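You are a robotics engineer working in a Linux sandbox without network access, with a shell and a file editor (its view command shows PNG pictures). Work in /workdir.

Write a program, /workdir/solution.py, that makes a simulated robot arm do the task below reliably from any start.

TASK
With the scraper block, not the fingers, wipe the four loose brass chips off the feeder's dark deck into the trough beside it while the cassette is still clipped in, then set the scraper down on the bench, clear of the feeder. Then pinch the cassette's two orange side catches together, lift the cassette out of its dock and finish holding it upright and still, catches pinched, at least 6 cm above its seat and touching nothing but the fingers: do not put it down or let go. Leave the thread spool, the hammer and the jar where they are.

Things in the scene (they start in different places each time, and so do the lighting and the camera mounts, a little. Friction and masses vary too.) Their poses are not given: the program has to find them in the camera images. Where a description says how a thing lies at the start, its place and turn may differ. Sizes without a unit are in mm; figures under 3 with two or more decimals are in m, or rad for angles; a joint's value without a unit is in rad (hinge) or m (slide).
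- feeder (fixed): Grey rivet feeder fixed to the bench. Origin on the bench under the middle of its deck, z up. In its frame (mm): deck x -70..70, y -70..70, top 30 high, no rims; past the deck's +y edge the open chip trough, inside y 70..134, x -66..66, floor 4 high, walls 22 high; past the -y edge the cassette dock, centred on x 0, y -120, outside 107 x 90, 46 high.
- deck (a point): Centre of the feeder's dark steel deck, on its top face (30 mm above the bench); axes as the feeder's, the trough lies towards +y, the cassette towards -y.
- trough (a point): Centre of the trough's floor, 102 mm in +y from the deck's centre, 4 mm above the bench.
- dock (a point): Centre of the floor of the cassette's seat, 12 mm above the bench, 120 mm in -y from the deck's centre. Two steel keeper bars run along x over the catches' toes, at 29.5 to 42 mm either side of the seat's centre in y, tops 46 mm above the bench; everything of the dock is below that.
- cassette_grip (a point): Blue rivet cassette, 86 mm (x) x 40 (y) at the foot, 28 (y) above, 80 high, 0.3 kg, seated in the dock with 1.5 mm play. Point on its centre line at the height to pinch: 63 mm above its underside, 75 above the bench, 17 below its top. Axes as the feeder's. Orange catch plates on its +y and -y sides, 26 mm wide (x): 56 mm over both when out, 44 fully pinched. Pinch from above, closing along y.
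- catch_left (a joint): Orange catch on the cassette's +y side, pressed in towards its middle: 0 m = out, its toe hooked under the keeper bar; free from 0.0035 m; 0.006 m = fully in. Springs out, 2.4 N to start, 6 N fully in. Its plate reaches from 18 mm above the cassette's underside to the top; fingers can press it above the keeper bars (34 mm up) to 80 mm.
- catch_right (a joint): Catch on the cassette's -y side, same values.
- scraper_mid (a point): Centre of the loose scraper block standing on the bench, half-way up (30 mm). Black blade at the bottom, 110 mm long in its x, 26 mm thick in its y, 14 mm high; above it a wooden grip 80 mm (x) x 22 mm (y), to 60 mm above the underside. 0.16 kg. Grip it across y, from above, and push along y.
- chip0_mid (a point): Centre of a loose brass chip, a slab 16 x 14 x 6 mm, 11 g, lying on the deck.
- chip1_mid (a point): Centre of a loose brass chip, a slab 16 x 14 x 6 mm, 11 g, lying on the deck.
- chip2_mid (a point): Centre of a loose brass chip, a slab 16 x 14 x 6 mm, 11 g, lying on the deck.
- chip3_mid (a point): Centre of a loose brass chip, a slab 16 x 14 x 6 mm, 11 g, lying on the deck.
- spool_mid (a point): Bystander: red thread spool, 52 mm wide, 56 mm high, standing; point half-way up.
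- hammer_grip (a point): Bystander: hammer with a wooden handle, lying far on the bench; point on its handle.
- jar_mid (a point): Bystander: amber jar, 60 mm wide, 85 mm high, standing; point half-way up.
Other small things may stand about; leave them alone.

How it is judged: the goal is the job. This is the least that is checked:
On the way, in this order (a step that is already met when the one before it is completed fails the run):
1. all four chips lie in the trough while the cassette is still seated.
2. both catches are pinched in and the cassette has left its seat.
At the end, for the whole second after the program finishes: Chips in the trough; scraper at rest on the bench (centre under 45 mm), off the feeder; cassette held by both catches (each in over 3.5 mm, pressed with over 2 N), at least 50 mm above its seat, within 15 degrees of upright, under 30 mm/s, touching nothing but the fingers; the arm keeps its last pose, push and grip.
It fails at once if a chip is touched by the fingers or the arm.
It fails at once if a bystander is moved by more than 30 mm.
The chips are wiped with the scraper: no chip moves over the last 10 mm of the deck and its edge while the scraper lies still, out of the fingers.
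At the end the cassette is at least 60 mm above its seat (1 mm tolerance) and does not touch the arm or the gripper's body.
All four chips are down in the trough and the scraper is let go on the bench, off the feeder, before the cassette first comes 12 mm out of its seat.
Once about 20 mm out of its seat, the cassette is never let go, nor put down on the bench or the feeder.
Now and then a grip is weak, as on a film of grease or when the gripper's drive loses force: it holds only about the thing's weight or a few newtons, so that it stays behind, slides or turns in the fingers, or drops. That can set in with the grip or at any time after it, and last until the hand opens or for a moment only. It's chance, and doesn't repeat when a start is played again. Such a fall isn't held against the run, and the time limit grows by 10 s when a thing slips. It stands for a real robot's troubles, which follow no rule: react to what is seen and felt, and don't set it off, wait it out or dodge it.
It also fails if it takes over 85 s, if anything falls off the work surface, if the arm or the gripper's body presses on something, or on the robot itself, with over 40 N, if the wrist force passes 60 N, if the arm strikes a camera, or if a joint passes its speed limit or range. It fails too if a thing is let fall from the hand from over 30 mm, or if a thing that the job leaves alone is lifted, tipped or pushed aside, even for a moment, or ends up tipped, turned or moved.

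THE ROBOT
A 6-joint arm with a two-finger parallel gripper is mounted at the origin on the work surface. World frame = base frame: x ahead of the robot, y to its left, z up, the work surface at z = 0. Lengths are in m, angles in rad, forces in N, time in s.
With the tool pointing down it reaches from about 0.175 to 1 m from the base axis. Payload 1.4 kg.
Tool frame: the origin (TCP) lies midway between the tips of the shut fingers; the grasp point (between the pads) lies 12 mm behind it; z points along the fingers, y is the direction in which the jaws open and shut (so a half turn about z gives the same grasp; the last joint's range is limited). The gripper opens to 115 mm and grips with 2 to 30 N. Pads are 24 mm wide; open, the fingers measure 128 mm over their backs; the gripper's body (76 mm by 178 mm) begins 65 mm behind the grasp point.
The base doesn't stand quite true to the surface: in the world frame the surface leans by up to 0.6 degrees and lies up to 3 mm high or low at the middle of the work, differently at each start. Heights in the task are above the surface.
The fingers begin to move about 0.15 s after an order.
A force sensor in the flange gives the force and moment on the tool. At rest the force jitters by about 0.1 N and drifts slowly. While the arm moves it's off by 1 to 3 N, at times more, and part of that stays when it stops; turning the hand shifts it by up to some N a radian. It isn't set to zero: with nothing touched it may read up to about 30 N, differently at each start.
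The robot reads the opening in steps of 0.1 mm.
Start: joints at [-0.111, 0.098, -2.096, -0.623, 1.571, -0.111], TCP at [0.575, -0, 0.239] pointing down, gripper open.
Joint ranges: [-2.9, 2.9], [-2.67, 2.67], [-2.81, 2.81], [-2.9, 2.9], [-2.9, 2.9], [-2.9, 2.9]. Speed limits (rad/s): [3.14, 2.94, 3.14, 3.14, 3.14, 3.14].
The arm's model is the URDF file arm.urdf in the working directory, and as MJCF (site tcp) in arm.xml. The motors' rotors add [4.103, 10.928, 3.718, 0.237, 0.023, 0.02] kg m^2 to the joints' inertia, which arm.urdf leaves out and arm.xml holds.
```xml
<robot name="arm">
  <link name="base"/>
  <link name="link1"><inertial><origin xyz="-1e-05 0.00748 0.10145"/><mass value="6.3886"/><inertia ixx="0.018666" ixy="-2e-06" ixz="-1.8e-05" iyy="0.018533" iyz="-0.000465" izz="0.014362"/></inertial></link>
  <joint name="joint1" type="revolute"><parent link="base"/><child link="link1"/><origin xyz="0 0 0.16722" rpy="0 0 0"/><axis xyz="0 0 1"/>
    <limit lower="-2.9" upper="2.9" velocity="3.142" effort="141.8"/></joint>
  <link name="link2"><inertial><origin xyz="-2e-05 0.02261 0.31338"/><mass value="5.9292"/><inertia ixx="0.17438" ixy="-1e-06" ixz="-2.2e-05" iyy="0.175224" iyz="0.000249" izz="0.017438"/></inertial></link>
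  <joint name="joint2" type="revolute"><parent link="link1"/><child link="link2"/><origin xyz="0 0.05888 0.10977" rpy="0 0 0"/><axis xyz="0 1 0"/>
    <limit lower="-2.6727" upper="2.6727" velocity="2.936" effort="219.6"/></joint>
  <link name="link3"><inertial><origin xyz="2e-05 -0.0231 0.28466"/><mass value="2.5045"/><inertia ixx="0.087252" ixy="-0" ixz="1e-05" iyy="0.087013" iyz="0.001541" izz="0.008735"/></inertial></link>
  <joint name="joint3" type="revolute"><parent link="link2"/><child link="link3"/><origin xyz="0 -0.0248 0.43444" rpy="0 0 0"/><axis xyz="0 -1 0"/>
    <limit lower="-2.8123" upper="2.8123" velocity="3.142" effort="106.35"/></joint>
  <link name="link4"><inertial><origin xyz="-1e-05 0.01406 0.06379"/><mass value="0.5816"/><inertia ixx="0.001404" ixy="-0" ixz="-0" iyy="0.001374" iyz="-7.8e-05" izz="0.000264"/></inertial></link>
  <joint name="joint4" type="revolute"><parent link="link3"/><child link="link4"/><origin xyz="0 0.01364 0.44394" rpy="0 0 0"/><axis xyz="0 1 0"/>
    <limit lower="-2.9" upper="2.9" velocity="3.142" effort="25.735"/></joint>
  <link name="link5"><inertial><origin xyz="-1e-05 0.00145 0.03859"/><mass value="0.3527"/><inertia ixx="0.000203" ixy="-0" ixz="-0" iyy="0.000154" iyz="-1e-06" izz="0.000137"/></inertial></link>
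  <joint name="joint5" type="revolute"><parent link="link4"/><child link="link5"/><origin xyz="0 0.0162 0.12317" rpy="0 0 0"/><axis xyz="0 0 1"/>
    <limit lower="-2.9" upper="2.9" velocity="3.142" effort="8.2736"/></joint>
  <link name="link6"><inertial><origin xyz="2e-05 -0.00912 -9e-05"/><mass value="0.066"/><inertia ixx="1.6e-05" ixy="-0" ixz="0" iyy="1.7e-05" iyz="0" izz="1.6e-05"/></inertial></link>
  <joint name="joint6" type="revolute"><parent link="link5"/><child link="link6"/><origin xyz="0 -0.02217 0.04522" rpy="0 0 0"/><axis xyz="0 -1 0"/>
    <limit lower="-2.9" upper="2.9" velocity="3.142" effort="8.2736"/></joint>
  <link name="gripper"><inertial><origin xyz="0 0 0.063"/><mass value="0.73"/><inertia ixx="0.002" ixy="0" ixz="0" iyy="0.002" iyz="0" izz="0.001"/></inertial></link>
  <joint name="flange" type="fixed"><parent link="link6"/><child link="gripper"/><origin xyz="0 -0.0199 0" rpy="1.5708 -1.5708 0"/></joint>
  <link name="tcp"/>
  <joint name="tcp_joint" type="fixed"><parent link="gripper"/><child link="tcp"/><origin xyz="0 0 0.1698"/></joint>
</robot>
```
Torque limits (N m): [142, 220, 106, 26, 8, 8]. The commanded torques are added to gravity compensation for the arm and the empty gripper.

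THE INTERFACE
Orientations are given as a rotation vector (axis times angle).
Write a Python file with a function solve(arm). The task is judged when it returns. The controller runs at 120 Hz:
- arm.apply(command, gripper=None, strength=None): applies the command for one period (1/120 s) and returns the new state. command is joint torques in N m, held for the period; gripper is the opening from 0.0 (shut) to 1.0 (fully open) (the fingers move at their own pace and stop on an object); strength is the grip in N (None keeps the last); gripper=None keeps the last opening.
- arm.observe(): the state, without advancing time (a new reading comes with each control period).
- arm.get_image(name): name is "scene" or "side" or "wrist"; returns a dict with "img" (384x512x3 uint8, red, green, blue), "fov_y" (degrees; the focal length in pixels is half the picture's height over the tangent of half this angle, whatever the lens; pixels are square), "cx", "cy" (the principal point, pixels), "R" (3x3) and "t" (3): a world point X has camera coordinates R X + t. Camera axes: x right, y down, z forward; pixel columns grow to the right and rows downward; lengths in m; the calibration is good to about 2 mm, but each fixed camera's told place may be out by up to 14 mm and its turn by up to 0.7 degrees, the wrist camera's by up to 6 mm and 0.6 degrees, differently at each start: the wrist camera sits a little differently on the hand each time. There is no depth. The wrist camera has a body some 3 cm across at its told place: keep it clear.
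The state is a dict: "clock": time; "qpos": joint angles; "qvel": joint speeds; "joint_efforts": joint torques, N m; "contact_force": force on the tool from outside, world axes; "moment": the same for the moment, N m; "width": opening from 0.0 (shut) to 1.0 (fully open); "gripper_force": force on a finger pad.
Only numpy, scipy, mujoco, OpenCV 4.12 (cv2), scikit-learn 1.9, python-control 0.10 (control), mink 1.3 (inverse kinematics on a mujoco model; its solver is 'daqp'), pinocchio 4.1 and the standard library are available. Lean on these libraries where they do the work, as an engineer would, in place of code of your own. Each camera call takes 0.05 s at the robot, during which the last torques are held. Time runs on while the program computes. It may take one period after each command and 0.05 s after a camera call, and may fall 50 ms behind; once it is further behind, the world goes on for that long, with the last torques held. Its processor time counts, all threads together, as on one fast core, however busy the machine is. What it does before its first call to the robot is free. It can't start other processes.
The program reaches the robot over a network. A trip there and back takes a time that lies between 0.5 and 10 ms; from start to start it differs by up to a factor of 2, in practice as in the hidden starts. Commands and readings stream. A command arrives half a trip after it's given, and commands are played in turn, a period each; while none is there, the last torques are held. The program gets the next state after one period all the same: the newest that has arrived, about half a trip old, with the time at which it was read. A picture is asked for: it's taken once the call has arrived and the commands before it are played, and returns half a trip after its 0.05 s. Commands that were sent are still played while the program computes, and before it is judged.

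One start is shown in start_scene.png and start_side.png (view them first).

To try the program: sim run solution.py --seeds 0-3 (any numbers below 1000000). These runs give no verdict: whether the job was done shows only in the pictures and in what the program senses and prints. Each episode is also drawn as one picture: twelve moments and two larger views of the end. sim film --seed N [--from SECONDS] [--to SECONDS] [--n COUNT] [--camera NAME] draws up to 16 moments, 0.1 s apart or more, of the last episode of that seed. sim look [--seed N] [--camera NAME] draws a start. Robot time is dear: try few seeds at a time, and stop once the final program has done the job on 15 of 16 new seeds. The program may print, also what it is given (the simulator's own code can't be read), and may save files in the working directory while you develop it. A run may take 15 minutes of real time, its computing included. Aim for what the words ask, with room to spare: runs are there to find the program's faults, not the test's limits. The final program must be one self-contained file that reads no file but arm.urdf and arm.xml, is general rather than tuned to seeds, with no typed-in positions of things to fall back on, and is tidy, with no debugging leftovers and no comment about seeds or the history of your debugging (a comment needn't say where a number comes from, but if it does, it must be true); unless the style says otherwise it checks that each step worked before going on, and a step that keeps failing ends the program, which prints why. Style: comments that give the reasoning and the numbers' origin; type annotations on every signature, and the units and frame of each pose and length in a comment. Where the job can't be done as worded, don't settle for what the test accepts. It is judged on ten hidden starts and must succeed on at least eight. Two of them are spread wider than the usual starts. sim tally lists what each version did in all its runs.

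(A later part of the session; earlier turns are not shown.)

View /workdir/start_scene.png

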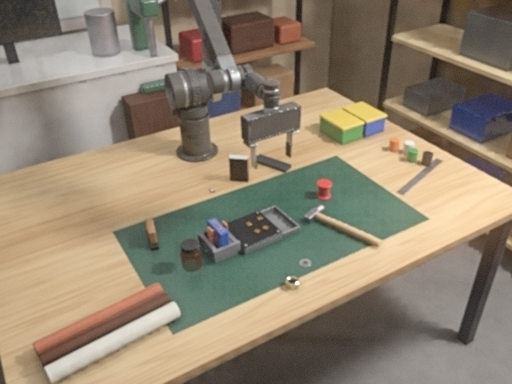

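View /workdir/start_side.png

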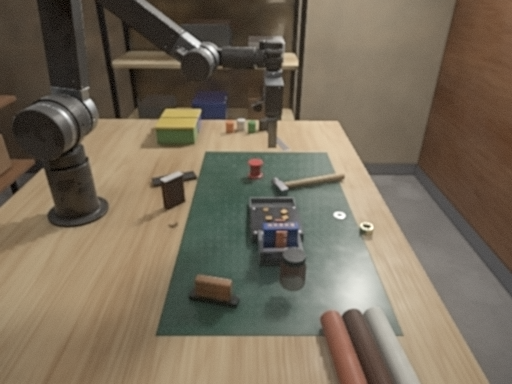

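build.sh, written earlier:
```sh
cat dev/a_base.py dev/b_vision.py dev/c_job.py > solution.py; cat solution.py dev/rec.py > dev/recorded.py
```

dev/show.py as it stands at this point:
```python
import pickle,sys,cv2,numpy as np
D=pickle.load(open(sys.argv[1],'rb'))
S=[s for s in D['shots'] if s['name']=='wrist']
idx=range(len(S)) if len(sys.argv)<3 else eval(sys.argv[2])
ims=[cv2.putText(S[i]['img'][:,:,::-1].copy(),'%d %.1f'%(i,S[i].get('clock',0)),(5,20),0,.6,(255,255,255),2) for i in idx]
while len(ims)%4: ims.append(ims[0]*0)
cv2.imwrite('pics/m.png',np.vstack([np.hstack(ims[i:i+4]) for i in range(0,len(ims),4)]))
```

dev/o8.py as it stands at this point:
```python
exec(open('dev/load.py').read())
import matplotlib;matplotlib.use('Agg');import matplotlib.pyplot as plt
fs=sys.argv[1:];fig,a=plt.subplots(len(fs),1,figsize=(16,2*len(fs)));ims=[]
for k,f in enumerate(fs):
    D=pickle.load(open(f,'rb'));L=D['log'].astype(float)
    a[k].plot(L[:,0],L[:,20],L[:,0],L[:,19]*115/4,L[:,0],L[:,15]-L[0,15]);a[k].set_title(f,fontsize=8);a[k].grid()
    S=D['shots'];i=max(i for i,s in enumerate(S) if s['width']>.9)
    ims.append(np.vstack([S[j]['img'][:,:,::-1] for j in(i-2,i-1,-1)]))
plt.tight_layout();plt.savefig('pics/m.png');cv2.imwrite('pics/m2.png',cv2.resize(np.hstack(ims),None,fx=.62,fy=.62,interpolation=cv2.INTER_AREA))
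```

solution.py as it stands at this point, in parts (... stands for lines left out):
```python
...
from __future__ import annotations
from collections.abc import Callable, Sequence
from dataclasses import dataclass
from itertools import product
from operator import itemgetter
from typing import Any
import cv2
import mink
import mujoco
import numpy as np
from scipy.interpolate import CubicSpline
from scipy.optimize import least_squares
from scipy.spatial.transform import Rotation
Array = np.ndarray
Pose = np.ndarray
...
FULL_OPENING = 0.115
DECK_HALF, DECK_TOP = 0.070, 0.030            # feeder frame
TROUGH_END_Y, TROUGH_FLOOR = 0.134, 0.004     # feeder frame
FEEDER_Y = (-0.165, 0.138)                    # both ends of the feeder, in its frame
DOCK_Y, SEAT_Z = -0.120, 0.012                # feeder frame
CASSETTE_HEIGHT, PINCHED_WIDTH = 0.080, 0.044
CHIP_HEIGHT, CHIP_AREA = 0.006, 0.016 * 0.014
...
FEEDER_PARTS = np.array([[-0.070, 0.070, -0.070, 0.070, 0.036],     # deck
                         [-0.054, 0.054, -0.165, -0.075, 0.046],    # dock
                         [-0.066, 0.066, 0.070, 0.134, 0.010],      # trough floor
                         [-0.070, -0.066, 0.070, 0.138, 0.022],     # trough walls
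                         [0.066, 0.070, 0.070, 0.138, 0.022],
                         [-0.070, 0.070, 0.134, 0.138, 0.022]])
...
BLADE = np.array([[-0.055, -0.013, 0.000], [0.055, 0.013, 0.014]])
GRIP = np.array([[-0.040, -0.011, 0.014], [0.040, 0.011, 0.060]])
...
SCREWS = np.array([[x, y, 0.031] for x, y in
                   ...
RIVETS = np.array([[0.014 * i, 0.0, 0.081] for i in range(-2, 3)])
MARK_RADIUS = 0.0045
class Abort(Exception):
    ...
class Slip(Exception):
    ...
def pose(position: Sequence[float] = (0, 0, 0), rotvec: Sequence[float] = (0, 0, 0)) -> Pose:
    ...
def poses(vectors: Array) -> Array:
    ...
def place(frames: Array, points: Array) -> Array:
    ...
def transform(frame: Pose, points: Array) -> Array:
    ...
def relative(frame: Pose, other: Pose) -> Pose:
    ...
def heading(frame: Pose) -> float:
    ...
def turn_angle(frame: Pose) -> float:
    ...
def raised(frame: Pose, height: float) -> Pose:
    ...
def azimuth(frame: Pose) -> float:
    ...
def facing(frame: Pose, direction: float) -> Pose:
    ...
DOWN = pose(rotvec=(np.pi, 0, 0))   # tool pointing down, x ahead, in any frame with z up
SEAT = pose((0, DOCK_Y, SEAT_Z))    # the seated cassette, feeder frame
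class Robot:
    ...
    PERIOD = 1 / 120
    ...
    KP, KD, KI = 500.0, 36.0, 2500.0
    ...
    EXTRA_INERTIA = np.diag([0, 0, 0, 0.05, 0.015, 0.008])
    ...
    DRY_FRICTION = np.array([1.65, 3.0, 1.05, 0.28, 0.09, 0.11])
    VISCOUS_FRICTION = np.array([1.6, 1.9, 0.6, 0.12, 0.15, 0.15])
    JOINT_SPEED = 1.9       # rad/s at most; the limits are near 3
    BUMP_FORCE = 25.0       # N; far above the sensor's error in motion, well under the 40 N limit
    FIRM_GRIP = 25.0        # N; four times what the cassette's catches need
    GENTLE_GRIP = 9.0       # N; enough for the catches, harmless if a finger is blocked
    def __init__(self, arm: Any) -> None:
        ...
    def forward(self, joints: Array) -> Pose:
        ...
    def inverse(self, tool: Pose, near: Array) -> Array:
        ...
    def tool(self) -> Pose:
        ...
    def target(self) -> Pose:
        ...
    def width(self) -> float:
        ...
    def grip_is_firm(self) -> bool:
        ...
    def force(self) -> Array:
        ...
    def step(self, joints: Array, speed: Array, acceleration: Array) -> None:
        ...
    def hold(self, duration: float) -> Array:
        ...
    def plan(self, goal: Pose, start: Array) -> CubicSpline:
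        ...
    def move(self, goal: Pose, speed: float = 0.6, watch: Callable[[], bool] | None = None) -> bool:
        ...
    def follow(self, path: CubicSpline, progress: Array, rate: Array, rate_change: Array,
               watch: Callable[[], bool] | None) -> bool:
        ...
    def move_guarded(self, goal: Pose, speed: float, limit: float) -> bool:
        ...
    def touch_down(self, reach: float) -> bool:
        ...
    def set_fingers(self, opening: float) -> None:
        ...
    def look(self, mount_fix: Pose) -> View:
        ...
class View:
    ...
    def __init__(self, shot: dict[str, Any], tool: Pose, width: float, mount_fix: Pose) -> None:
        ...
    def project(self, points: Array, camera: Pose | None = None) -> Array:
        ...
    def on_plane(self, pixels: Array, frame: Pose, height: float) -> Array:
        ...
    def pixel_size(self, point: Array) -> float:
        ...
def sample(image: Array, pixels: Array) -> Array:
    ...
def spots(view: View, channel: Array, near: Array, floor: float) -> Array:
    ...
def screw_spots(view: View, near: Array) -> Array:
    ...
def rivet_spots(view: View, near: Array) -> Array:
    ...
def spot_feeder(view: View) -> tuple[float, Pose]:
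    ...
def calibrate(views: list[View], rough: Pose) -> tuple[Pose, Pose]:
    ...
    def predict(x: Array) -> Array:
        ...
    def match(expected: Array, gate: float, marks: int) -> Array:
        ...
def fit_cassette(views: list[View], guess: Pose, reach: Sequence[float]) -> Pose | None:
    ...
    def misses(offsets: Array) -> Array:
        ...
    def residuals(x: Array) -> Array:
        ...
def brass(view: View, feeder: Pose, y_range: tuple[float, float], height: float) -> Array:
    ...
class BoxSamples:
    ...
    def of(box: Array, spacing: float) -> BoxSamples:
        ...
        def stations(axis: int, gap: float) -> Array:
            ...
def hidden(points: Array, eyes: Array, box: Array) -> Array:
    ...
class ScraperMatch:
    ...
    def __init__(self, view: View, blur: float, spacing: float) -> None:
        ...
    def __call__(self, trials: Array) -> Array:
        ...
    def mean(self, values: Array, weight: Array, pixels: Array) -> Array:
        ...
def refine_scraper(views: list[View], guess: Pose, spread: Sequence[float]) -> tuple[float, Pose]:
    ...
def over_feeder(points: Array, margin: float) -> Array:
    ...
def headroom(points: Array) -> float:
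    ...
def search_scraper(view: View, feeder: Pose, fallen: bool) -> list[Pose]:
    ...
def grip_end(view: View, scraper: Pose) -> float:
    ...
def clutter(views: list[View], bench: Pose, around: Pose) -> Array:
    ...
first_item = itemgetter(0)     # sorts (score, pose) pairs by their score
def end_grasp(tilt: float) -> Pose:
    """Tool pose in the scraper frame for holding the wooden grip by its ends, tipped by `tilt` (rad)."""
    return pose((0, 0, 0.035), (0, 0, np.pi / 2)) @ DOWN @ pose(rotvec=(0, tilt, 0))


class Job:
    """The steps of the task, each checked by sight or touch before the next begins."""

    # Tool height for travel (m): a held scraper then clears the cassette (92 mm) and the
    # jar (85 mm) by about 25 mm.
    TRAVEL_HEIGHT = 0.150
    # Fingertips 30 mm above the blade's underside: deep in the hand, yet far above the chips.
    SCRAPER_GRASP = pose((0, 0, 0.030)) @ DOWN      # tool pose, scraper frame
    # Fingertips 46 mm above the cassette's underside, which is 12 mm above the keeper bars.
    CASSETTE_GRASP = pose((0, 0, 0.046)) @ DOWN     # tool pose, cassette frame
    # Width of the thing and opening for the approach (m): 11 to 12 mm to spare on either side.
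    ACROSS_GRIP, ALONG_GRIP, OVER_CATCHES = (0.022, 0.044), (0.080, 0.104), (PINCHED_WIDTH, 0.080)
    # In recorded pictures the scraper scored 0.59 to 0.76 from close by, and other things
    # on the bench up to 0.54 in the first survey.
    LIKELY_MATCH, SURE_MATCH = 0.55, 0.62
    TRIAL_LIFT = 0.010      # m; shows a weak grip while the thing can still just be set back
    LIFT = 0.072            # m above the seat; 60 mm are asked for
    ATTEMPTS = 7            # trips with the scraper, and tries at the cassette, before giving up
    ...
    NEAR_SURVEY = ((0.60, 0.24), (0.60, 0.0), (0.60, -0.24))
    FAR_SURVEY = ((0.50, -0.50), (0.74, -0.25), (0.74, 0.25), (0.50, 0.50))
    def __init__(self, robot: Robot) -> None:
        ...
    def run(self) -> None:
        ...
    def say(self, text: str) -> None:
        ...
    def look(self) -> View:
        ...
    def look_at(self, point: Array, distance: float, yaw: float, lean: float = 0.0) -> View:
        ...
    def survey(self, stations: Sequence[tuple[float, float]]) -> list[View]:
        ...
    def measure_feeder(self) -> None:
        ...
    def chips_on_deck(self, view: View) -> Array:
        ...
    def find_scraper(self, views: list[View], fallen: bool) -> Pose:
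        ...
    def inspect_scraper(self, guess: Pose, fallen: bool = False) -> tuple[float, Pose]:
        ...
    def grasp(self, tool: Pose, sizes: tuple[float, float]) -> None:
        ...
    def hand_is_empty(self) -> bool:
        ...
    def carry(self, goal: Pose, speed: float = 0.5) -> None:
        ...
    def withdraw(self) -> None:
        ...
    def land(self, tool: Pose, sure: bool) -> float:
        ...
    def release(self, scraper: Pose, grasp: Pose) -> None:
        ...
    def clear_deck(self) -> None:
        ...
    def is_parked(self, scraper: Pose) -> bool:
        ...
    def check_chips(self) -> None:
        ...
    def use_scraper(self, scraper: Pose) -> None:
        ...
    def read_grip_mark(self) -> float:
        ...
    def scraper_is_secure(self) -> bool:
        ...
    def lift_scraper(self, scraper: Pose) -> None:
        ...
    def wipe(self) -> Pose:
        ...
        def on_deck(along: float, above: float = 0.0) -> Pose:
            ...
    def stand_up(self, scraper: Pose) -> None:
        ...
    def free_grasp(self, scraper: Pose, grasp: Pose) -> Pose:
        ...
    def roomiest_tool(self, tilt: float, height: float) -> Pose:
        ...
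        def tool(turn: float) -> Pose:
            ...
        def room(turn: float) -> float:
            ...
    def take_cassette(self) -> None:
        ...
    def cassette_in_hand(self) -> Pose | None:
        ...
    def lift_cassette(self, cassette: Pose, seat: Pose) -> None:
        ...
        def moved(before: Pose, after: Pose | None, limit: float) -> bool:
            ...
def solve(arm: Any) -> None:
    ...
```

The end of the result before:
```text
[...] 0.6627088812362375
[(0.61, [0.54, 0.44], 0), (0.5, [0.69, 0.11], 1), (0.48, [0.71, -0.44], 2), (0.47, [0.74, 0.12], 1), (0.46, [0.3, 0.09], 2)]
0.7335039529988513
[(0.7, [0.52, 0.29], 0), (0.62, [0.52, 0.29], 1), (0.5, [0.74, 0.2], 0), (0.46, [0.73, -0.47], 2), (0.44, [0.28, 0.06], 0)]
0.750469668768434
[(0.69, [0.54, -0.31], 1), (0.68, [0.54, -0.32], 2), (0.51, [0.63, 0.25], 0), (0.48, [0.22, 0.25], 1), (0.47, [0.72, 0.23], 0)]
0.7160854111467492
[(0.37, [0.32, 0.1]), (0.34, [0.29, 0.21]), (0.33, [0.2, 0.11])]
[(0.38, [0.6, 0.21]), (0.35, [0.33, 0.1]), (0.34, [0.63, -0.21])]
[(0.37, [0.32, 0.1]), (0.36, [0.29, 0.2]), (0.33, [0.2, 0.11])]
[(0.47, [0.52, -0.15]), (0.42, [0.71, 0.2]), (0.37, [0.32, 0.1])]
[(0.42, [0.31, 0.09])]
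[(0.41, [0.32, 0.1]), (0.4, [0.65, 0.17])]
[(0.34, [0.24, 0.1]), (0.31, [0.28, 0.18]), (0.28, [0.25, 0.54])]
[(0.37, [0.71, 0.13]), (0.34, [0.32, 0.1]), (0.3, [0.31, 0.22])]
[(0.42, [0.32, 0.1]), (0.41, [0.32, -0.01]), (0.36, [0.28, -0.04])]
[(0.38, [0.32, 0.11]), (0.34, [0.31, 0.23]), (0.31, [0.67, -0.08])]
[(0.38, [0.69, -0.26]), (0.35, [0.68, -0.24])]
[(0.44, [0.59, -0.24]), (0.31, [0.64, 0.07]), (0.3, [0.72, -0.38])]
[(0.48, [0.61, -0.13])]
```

```bash
cd /workdir; python - <<'E'
c=open('dev/c_job.py').read()
i=c.index("    # In recorded pictures");j=c.index("    TRIAL_LIFT =")
c=c[:i]+'''    # In pictures from close by the scraper scored 0.59 or more, and other things 0.48 or less.
    LIKELY_MATCH, SURE_MATCH = 0.51, 0.57
'''+c[j:]
open('dev/c_job.py','w').write(c)
E
sh dev/build.sh; python -m pyflakes solution.py; md5sum solution.py; sim run solution.py --seeds 200-207 | tee dev/final_a.txt
```

```text
cdbcc06887d320c316317bed166938ca  solution.py
seed 200: ran (30.94 s, 0.99 s of it while the program computed)
  peaks (forces smoothed over 0.04 s; joint_speed as a share of its limit): {'wrist_N': 6.08, 'joint_speed': 0.54}
  printed:
    feeder: 48 marks agree; camera mount corrected by [ 0.8  1.6 -1.2] mm
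      6.1 s  feeder at [ 0.644  -0.0275  0.002 ] m, yaw -0.193 rad, with 1092 mm^2 of brass on its deck
      8.2 s  scraper at [ 0.4172 -0.3204  0.0003] m, yaw -0.53 rad, match 0.70
     22.8 s  scraper at [ 0.4174 -0.3206  0.0003] m, yaw -0.52 rad, match 0.69
     24.4 s  brass on the deck: 0 mm^2, in the trough: 829 mm^2
     25.4 s  cassette [ 0.2 -0.2 -0. ] mm off its seat
     29.6 s  done: cassette pinched, 72 mm above its seat
seed 201: ran (29.57 s, 0.95 s of it while the program computed)
  peaks (forces smoothed over 0.04 s; joint_speed as a share of its limit): {'wrist_N': 5.61, 'joint_speed': 0.54}
  printed:
    feeder: 51 marks agree; camera mount corrected by [ 0.8  0.9 -2.6] mm
      6.0 s  feeder at [ 0.4954  0.0578 -0.0018] m, yaw 0.056 rad, with 1119 mm^2 of brass on its deck
      7.7 s  scraper at [ 0.3758  0.3422 -0.0008] m, yaw 0.35 rad, match 0.75
     22.1 s  scraper at [ 0.3762  0.3428 -0.0008] m, yaw 0.35 rad, match 0.74
     23.1 s  brass on the deck: 0 mm^2, in the trough: 967 mm^2
     24.1 s  cassette [-0.  -0.4 -0. ] mm off its seat
     28.3 s  done: cassette pinched, 71 mm above its seat
seed 202: ran (28.99 s, 0.79 s of it while the program computed)
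  peaks (forces smoothed over 0.04 s; joint_speed as a share of its limit): {'wrist_N': 6.38, 'joint_speed': 0.55}
  printed:
    feeder: 53 marks agree; camera mount corrected by [ 2.8 -2.9 -3.4] mm
      6.0 s  feeder at [ 0.51    0.0521 -0.001 ] m, yaw 0.113 rad, with 1105 mm^2 of brass on its deck
      8.0 s  scraper at [ 0.5234  0.2636 -0.0003] m, yaw -0.21 rad, match 0.66
     21.6 s  scraper at [ 0.5233  0.2641 -0.0003] m, yaw -0.21 rad, match 0.66
     22.5 s  brass on the deck: 0 mm^2, in the trough: 772 mm^2
     23.5 s  cassette [ 0.  -0.2  0. ] mm off its seat
     27.7 s  done: cassette pinched, 72 mm above its seat
seed 203: ran (34.51 s, 1.02 s of it while the program computed)
  peaks (forces smoothed over 0.04 s; joint_speed as a share of its limit): {'wrist_N': 6.23, 'joint_speed': 0.55}
  printed:
    feeder: 54 marks agree; camera mount corrected by [-1.8 -0.3 -5.7] mm
      6.2 s  feeder at [0.6369 0.0755 0.002 ] m, yaw -0.161 rad, with 1061 mm^2 of brass on its deck
      8.0 s  scraper at [0.4011 0.3143 0.0003] m, yaw 0.75 rad, match 0.72
     10.6 s  trouble with the scraper: the grip is only 7 N
     12.5 s  scraper at [0.4009 0.3146 0.0003] m, yaw 0.75 rad, match 0.70
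     26.9 s  scraper at [0.4012 0.3149 0.0003] m, yaw 0.75 rad, match 0.70
     28.1 s  brass on the deck: 0 mm^2, in the trough: 809 mm^2
     29.1 s  cassette [ 0.  -0.1  0. ] mm off its seat
     33.2 s  done: cassette pinched, 71 mm above its seat
seed 204: ran (35.82 s, 1.08 s of it while the program computed)
  peaks (forces smoothed over 0.04 s; joint_speed as a share of its limit): {'wrist_N': 6.89, 'joint_speed': 0.54}
  printed:
    feeder: 49 marks agree; camera mount corrected by [ 0.9  1.2 -2.3] mm
      6.0 s  feeder at [0.5722 0.0112 0.0023] m, yaw -0.165 rad, with 1155 mm^2 of brass on its deck
      8.2 s  scraper at [0.3977 0.4215 0.0038] m, yaw 0.43 rad, match 0.76
     10.8 s  trouble with the scraper: the grip is only 11 N
     12.7 s  scraper at [0.3974 0.4217 0.0038] m, yaw 0.44 rad, match 0.76
     27.9 s  scraper at [0.3977 0.4223 0.0038] m, yaw 0.44 rad, match 0.76
     29.4 s  brass on the deck: 0 mm^2, in the trough: 839 mm^2
     30.3 s  cassette [ 0.1 -0.2 -0. ] mm off its seat
     34.5 s  done: cassette pinched, 71 mm above its seat
seed 205: ran (30.87 s, 0.95 s of it while the program computed)
  peaks (forces smoothed over 0.04 s; joint_speed as a share of its limit): {'wrist_N': 6.95, 'joint_speed': 0.53}
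  printed:
    feeder: 48 marks agree; camera mount corrected by [2.6 4.7 2.9] mm
      5.9 s  feeder at [ 0.5784 -0.0816  0.0007] m, yaw -0.186 rad, with 1172 mm^2 of brass on its deck
      8.0 s  scraper at [0.6033 0.3492 0.0015] m, yaw 0.57 rad, match 0.76
     23.2 s  scraper at [0.6038 0.3493 0.0015] m, yaw 0.57 rad, match 0.75
     24.5 s  brass on the deck: 0 mm^2, in the trough: 1014 mm^2
     25.4 s  cassette [ 0.1 -0.2  0. ] mm off its seat
     29.6 s  done: cassette pinched, 72 mm above its seat
seed 206: ran (30.28 s, 1.09 s of it while the program computed)
  peaks (forces smoothed over 0.04 s; joint_speed as a share of its limit): {'wrist_N': 5.76, 'joint_speed': 0.55}
  printed:
    feeder: 51 marks agree; camera mount corrected by [ 0.4  3.6 -1.4] mm
      6.0 s  feeder at [ 0.602   0.029  -0.0016] m, yaw -0.107 rad, with 1066 mm^2 of brass on its deck
      8.2 s  scraper at [ 0.5456 -0.2727 -0.0016] m, yaw 0.23 rad, match 0.59
     22.3 s  scraper at [ 0.5461 -0.2722 -0.0016] m, yaw 0.22 rad, match 0.59
     23.8 s  brass on the deck: 0 mm^2, in the trough: 829 mm^2
     24.8 s  cassette [ 0.2 -0.3 -0. ] mm off its seat
     29.0 s  done: cassette pinched, 71 mm above its seat
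seed 207: ran (30.08 s, 0.99 s of it while the program computed)
  peaks (forces smoothed over 0.04 s; joint_speed as a share of its limit): {'wrist_N': 7.71, 'joint_speed': 0.58}
  printed:
    feeder: 50 marks agree; camera mount corrected by [2.  5.  1.5] mm
      6.0 s  feeder at [0.4734 0.0602 0.0031] m, yaw 0.045 rad, with 1097 mm^2 of brass on its deck
      8.5 s  scraper at [0.4459 0.3512 0.0028] m, yaw -0.35 rad, match 0.66
     22.6 s  scraper at [0.4464 0.3517 0.0028] m, yaw -0.36 rad, match 0.66
     23.7 s  brass on the deck: 0 mm^2, in the trough: 979 mm^2
     24.6 s  cassette [ 0.3 -0.2 -0. ] mm off its seat
     28.8 s  done: cassette pinched, 71 mm above its seat
seed 200 drawn, picture: /workdir/pics/film_41_200.png
seed 201 drawn, picture: /workdir/pics/film_41_201.png
seed 202 drawn, picture: /workdir/pics/film_41_202.png
seed 203 drawn, picture: /workdir/pics/film_41_203.png
seed 204 drawn, picture: /workdir/pics/film_41_204.png
seed 205 drawn, picture: /workdir/pics/film_41_205.png
seed 206 drawn, picture: /workdir/pics/film_41_206.png
seed 207 drawn, picture: /workdir/pics/film_41_207.png
8 run
```

```bash
cd /workdir; sim run solution.py --seeds 208-215 | tee dev/final_b.txt
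```

```text
seed 208: ran (32.34 s, 0.95 s of it while the program computed)
  peaks (forces smoothed over 0.04 s; joint_speed as a share of its limit): {'wrist_N': 5.87, 'joint_speed': 0.58}
  printed:
    feeder: 49 marks agree; camera mount corrected by [-3.5  1.7  3.3] mm
      5.9 s  feeder at [ 0.6485 -0.01    0.0013] m, yaw 0.029 rad, with 1058 mm^2 of brass on its deck
      8.7 s  scraper at [0.5288 0.4621 0.0036] m, yaw -0.57 rad, match 0.64
     24.2 s  scraper at [0.529  0.4624 0.0036] m, yaw -0.56 rad, match 0.63
     25.8 s  brass on the deck: 0 mm^2, in the trough: 822 mm^2
     26.8 s  cassette [ 0.  -0.2  0. ] mm off its seat
     31.0 s  done: cassette pinched, 71 mm above its seat
seed 209: ran (29.89 s, 1.2 s of it while the program computed)
  peaks (forces smoothed over 0.04 s; joint_speed as a share of its limit): {'wrist_N': 7.56, 'joint_speed': 0.56}
  printed:
    feeder: 48 marks agree; camera mount corrected by [ 1.1 -0.5  1.9] mm
      6.0 s  feeder at [ 0.5132 -0.0289  0.003 ] m, yaw -0.294 rad, with 1134 mm^2 of brass on its deck
      8.1 s  scraper at [ 0.5885 -0.2537  0.003 ] m, yaw 0.34 rad, match 0.67
     21.9 s  scraper at [ 0.5892 -0.2544  0.003 ] m, yaw 0.34 rad, match 0.66
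     23.5 s  brass on the deck: 0 mm^2, in the trough: 949 mm^2
     24.4 s  cassette [-0.1 -0.2 -0. ] mm off its seat
     28.6 s  done: cassette pinched, 71 mm above its seat
seed 210: ran (31.87 s, 1.08 s of it while the program computed)
  peaks (forces smoothed over 0.04 s; joint_speed as a share of its limit): {'wrist_N': 8.08, 'joint_speed': 0.52}
  printed:
    feeder: 48 marks agree; camera mount corrected by [-3.9 -3.6 -1.8] mm
      6.0 s  feeder at [0.4453 0.0516 0.    ] m, yaw 0.070 rad, with 1142 mm^2 of brass on its deck
      8.4 s  scraper at [ 0.5736 -0.3113  0.0018] m, yaw 0.83 rad, match 0.63
     23.3 s  scraper at [ 0.5738 -0.3118  0.0018] m, yaw 0.84 rad, match 0.65
     25.4 s  brass on the deck: 0 mm^2, in the trough: 735 mm^2
     26.4 s  cassette [ 0.1 -0.3 -0. ] mm off its seat
     30.6 s  done: cassette pinched, 71 mm above its seat
seed 211: ran (31.86 s, 1.12 s of it while the program computed)
  peaks (forces smoothed over 0.04 s; joint_speed as a share of its limit): {'wrist_N': 7.8, 'joint_speed': 0.52}
  printed:
    feeder: 47 marks agree; camera mount corrected by [-0.   2.8  0.6] mm
      6.0 s  feeder at [ 0.4969 -0.0262 -0.0006] m, yaw 0.086 rad, with 1128 mm^2 of brass on its deck
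      8.6 s  scraper at [0.5469 0.4304 0.0013] m, yaw -0.07 rad, match 0.71
     24.0 s  scraper at [0.5467 0.4307 0.0013] m, yaw -0.07 rad, match 0.73
     25.4 s  brass on the deck: 0 mm^2, in the trough: 706 mm^2
     26.4 s  cassette [-0.1 -0.3 -0. ] mm off its seat
     30.6 s  done: cassette pinched, 72 mm above its seat
seed 212: ran (31.0 s, 0.97 s of it while the program computed)
  peaks (forces smoothed over 0.04 s; joint_speed as a share of its limit): {'wrist_N': 6.54, 'joint_speed': 0.55}
  printed:
    feeder: 49 marks agree; camera mount corrected by [ 2.9 -4.2 -0.3] mm
      5.9 s  feeder at [ 0.6145 -0.0506  0.0039] m, yaw 0.172 rad, with 1182 mm^2 of brass on its deck
      8.3 s  scraper at [0.5594 0.3376 0.0023] m, yaw -0.19 rad, match 0.70
     23.2 s  scraper at [0.5597 0.3381 0.0023] m, yaw -0.19 rad, match 0.74
     24.5 s  brass on the deck: 0 mm^2, in the trough: 804 mm^2
     25.4 s  cassette [-0.2 -0.3  0. ] mm off its seat
     29.7 s  done: cassette pinched, 72 mm above its seat
seed 213: ran (31.96 s, 1.08 s of it while the program computed)
  peaks (forces smoothed over 0.04 s; joint_speed as a share of its limit): {'wrist_N': 7.88, 'joint_speed': 0.49}
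  printed:
    feeder: 46 marks agree; camera mount corrected by [-1.9 -1.7  0.6] mm
      5.8 s  feeder at [ 0.4812 -0.0732  0.001 ] m, yaw -0.062 rad, with 1091 mm^2 of brass on its deck
      8.3 s  scraper at [0.5878 0.4043 0.0015] m, yaw 0.08 rad, match 0.71
     23.9 s  scraper at [0.5882 0.4045 0.0015] m, yaw 0.09 rad, match 0.70
     25.4 s  brass on the deck: 0 mm^2, in the trough: 935 mm^2
     26.4 s  cassette [-0.1 -0.4  0. ] mm off its seat
     30.6 s  done: cassette pinched, 71 mm above its seat
seed 214: ran (30.96 s, 1.03 s of it while the program computed)
  peaks (forces smoothed over 0.04 s; joint_speed as a share of its limit): {'wrist_N': 7.23, 'joint_speed': 0.53}
  printed:
    feeder: 47 marks agree; camera mount corrected by [-1.3  3.6 -0.9] mm
      5.9 s  feeder at [ 0.4721 -0.0715  0.0006] m, yaw 0.242 rad, with 1178 mm^2 of brass on its deck
      8.2 s  scraper at [0.5899 0.3141 0.0041] m, yaw 0.15 rad, match 0.72
     23.2 s  scraper at [0.5903 0.3143 0.0041] m, yaw 0.15 rad, match 0.72
     24.5 s  brass on the deck: 0 mm^2, in the trough: 843 mm^2
     25.4 s  cassette [-0.1 -0.1  0. ] mm off its seat
     29.6 s  done: cassette pinched, 72 mm above its seat
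seed 215: ran (32.36 s, 1.07 s of it while the program computed)
  peaks (forces smoothed over 0.04 s; joint_speed as a share of its limit): {'wrist_N': 6.08, 'joint_speed': 0.58}
  printed:
    feeder: 48 marks agree; camera mount corrected by [-1.   3.2 -1.9] mm
      5.9 s  feeder at [ 0.6594 -0.062  -0.0005] m, yaw 0.212 rad, with 1138 mm^2 of brass on its deck
      9.0 s  scraper at [ 0.4637  0.3613 -0.0002] m, yaw -0.30 rad, match 0.74
     24.5 s  scraper at [ 0.4639  0.362  -0.0002] m, yaw -0.29 rad, match 0.73
     26.0 s  brass on the deck: 0 mm^2, in the trough: 959 mm^2
     26.9 s  cassette [ 0.1 -0.3  0. ] mm off its seat
     31.1 s  done: cassette pinched, 71 mm above its seat
seed 208 drawn, picture: /workdir/pics/film_49_208.png
seed 209 drawn, picture: /workdir/pics/film_49_209.png
seed 210 drawn, picture: /workdir/pics/film_49_210.png
seed 211 drawn, picture: /workdir/pics/film_49_211.png
seed 212 drawn, picture: /workdir/pics/film_49_212.png
seed 213 drawn, picture: /workdir/pics/film_49_213.png
seed 214 drawn, picture: /workdir/pics/film_49_214.png
seed 215 drawn, picture: /workdir/pics/film_49_215.png
8 run
```

```bash
cd /workdir; python - <<'E'
import re,subprocess,cv2,glob,numpy as np
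txt=open('dev/final_a.txt').read()+open('dev/final_b.txt').read()
T=[];E=[]
for s,t in re.findall(r'seed (\d+): ran.*?([\d.]+) s  brass on',txt,re.S):
    t=float(t)
    o=subprocess.run(f'sim film --seed {s} --from {t-.15:.2f} --to {t-.05:.2f} --n 2 --camera wrist',shell=True,capture_output=True,text=True).stdout
    im=cv2.imread(re.search(r'/\S+png',o).group(0));h,w=im.shape[:2]
    if s=='200':print(im.shape)
    cw=int(h*4/3);im=cv2.resize(im[:,:cw],(512,384))[30:250,140:400]
    T.append(cv2.putText(cv2.resize(im,None,fx=1.4,fy=1.4),s,(5,25),0,.8,(255,255,255),2))
    f=cv2.imread(glob.glob(f'pics/film_*_{s}.png')[0])
    a=cv2.resize(f[80:190,50:260],None,fx=1.5,fy=1.5);b=cv2.resize(f[530:640,950:1160],None,fx=1.5,fy=1.5);c=cv2.resize(f[790:1090,750:1130],(315,250))
    E.append(cv2.putText(np.vstack([a,b,c]),s,(5,25),0,.8,(0,0,255),2))
cv2.imwrite('pics/m.png',np.vstack([np.hstack(T[i:i+4]) for i in range(0,16,4)]))
cv2.imwrite('pics/m2.png',np.vstack([np.hstack((E+[E[0]*0]*2)[i:i+6]) for i in range(0,18,6)]))
E
sim tally; md5sum solution.py; grep -nE "DBG|seed|INJECT|pickle" solution.py
```

View /workdir/pics/m.png

View /workdir/pics/m2.png

```text
(450, 1200, 3)
version 1, dev/probe1.py: 1 runs, on seeds 0; peak wrist force 1 N, highest fall 0 mm, largest shift of a thing to be left alone 0 mm
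version 2, dev/recorded.py: 2 runs, on seeds 4,6; peak wrist force 7 N, highest fall 6 mm, largest shift of a thing to be left alone 0 mm
version 3, dev/recorded.py: 4 runs, on seeds 4,8-9,11; peak wrist force 0 N, highest fall 0 mm, largest shift of a thing to be left alone 0 mm
version 4, dev/recorded.py: 4 runs, on seeds 4,8-9,11; peak wrist force 8 N, highest fall 11 mm, largest shift of a thing to be left alone 0 mm
version 5, dev/faulty.py: 2 runs, on seeds 1,3; peak wrist force 6 N, highest fall 93 mm, largest shift of a thing to be left alone 0 mm
version 6, dev/faulty.py: 3 runs, on seeds 5,7,10; peak wrist force 62 N, highest fall 66 mm, largest shift of a thing to be left alone 0 mm
version 7, dev/faulty.py: 3 runs, on seeds 2,5,10; peak wrist force 7 N, highest fall 71 mm, largest shift of a thing to be left alone 0 mm
version 8, dev/recorded.py: 6 runs, on seeds 22,34-35,42-43,45; peak wrist force 7 N, highest fall 10 mm, largest shift of a thing to be left alone 0 mm
version 9, solution.py: 8 runs, on seeds 100-107; peak wrist force 8 N, highest fall 11 mm, largest shift of a thing to be left alone 0 mm
version 10, solution.py as it stands: 16 runs, on seeds 200-215; peak wrist force 8 N, highest fall 10 mm, largest shift of a thing to be left alone 0 mm
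cdbcc06887d320c316317bed166938ca  solution.py
```

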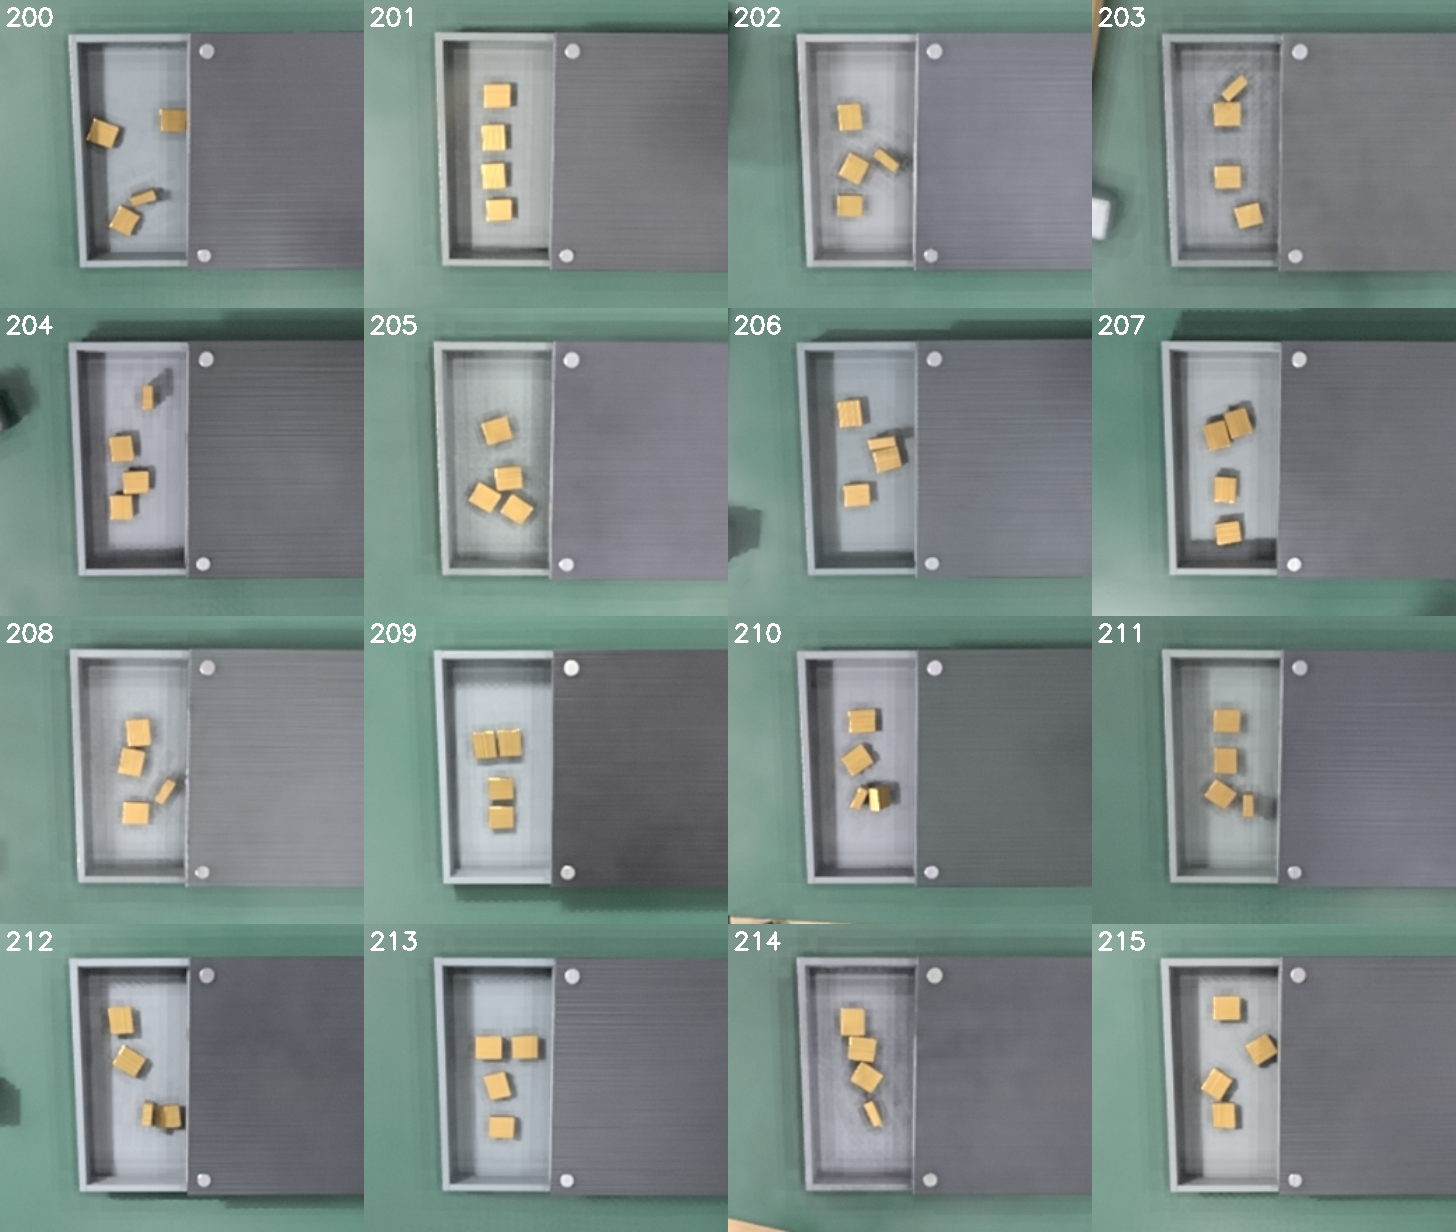

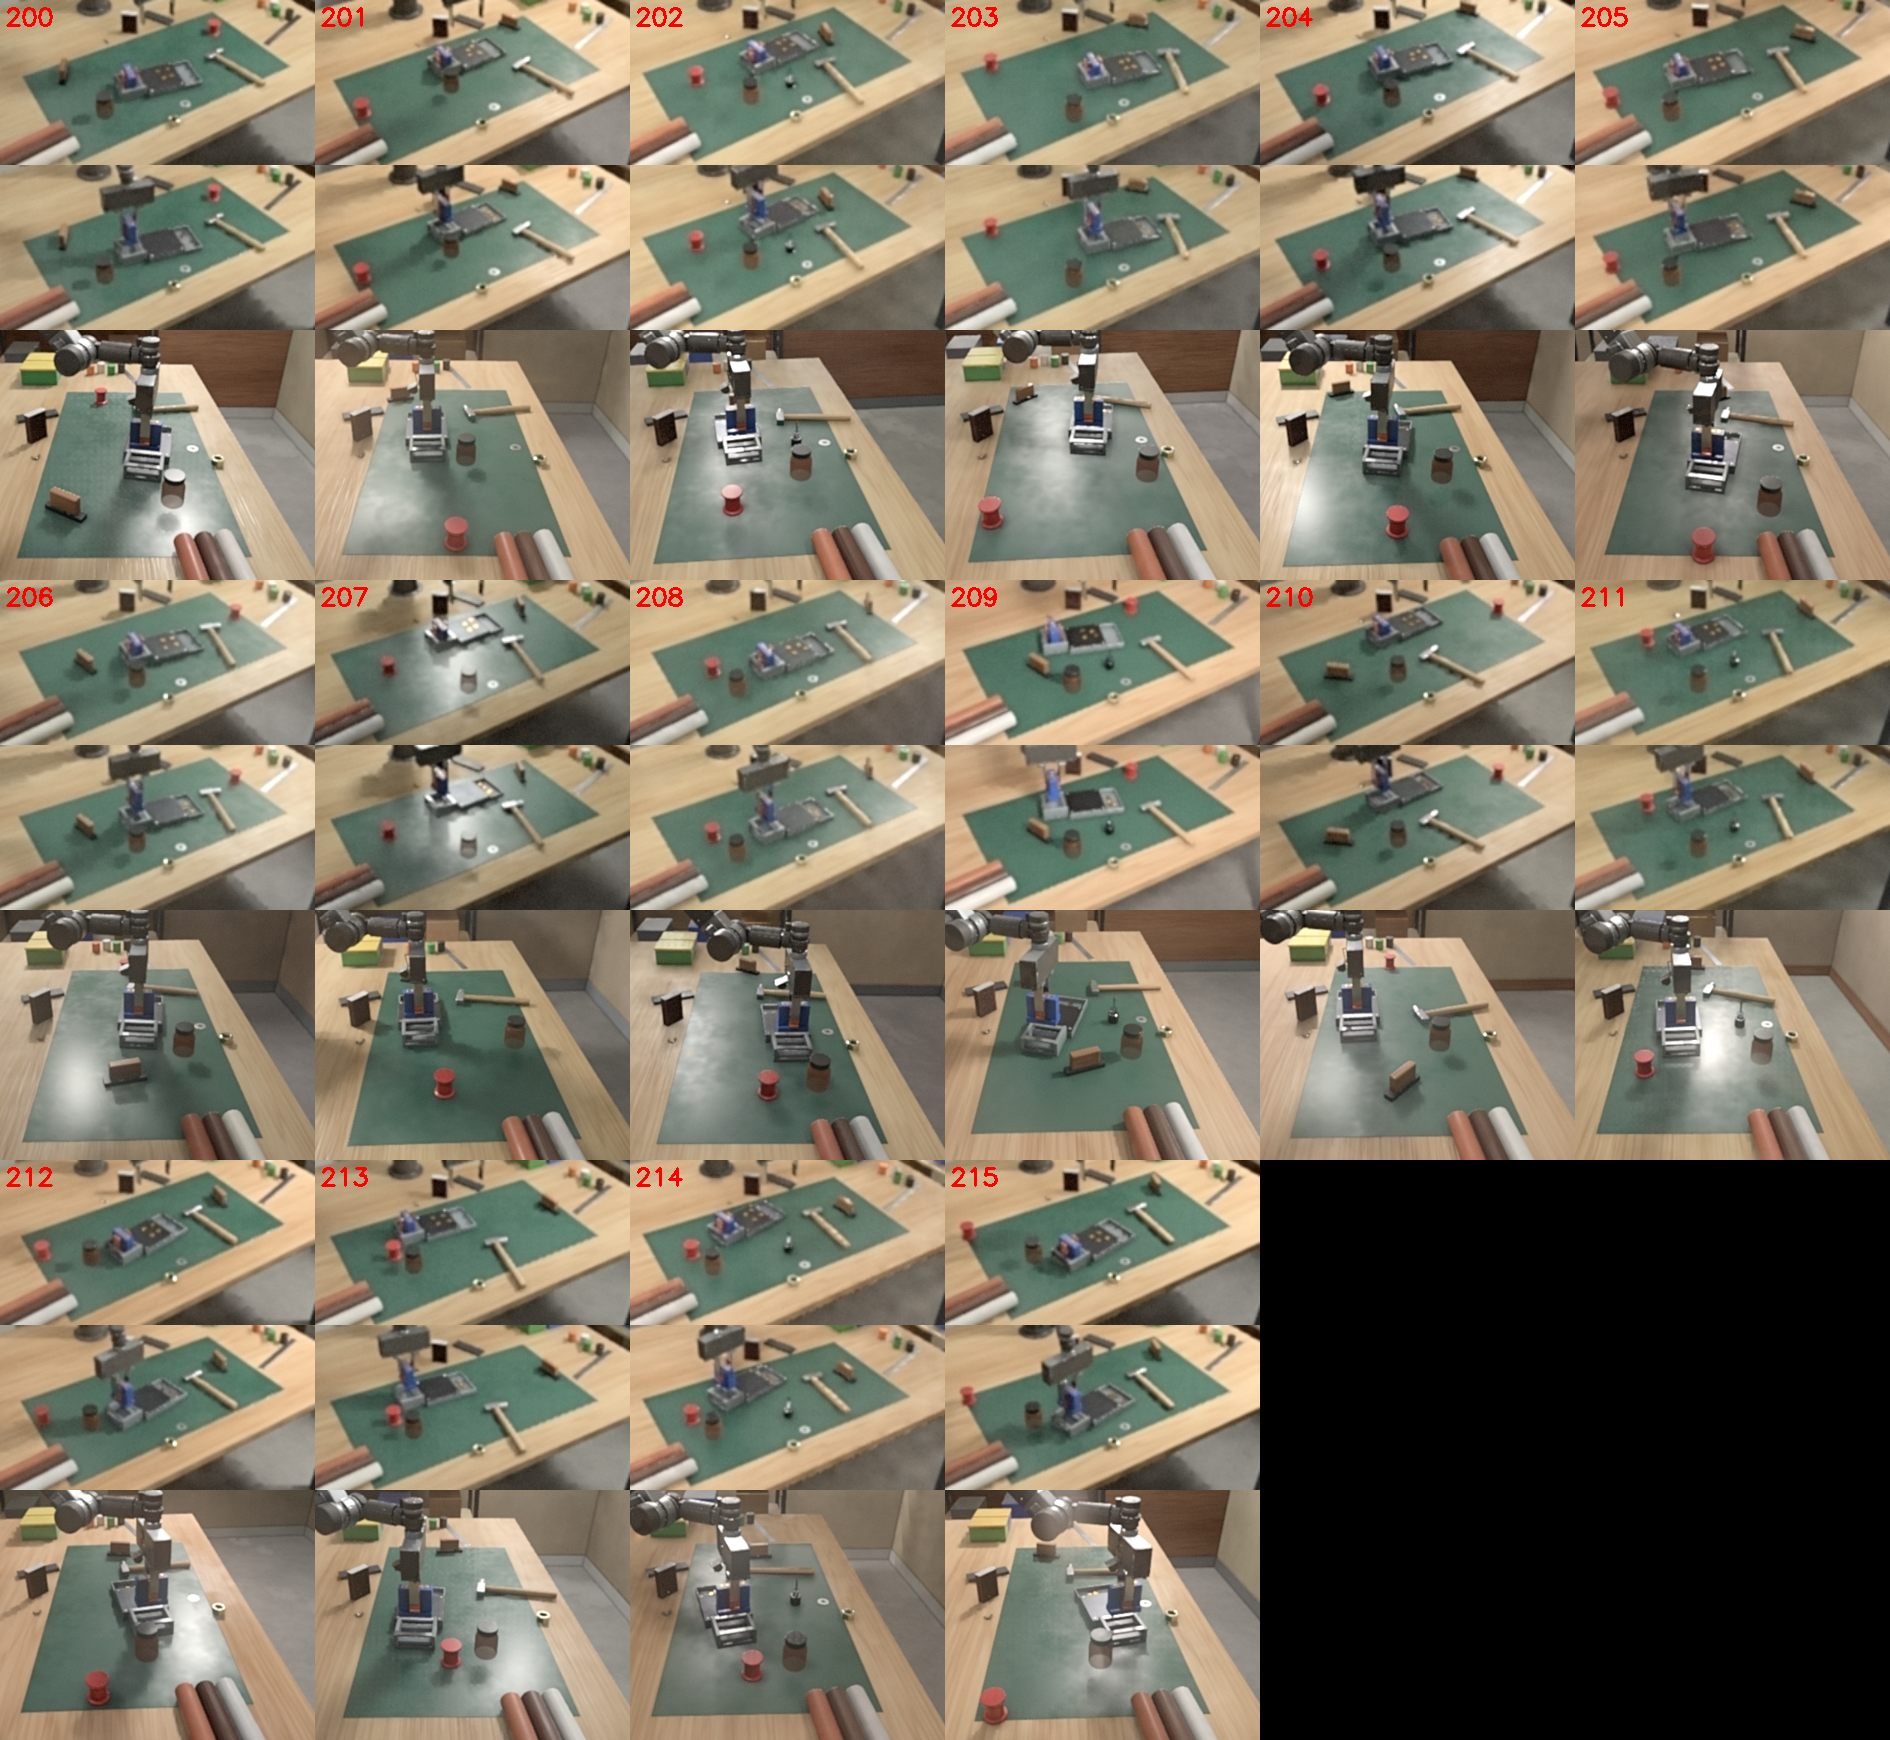

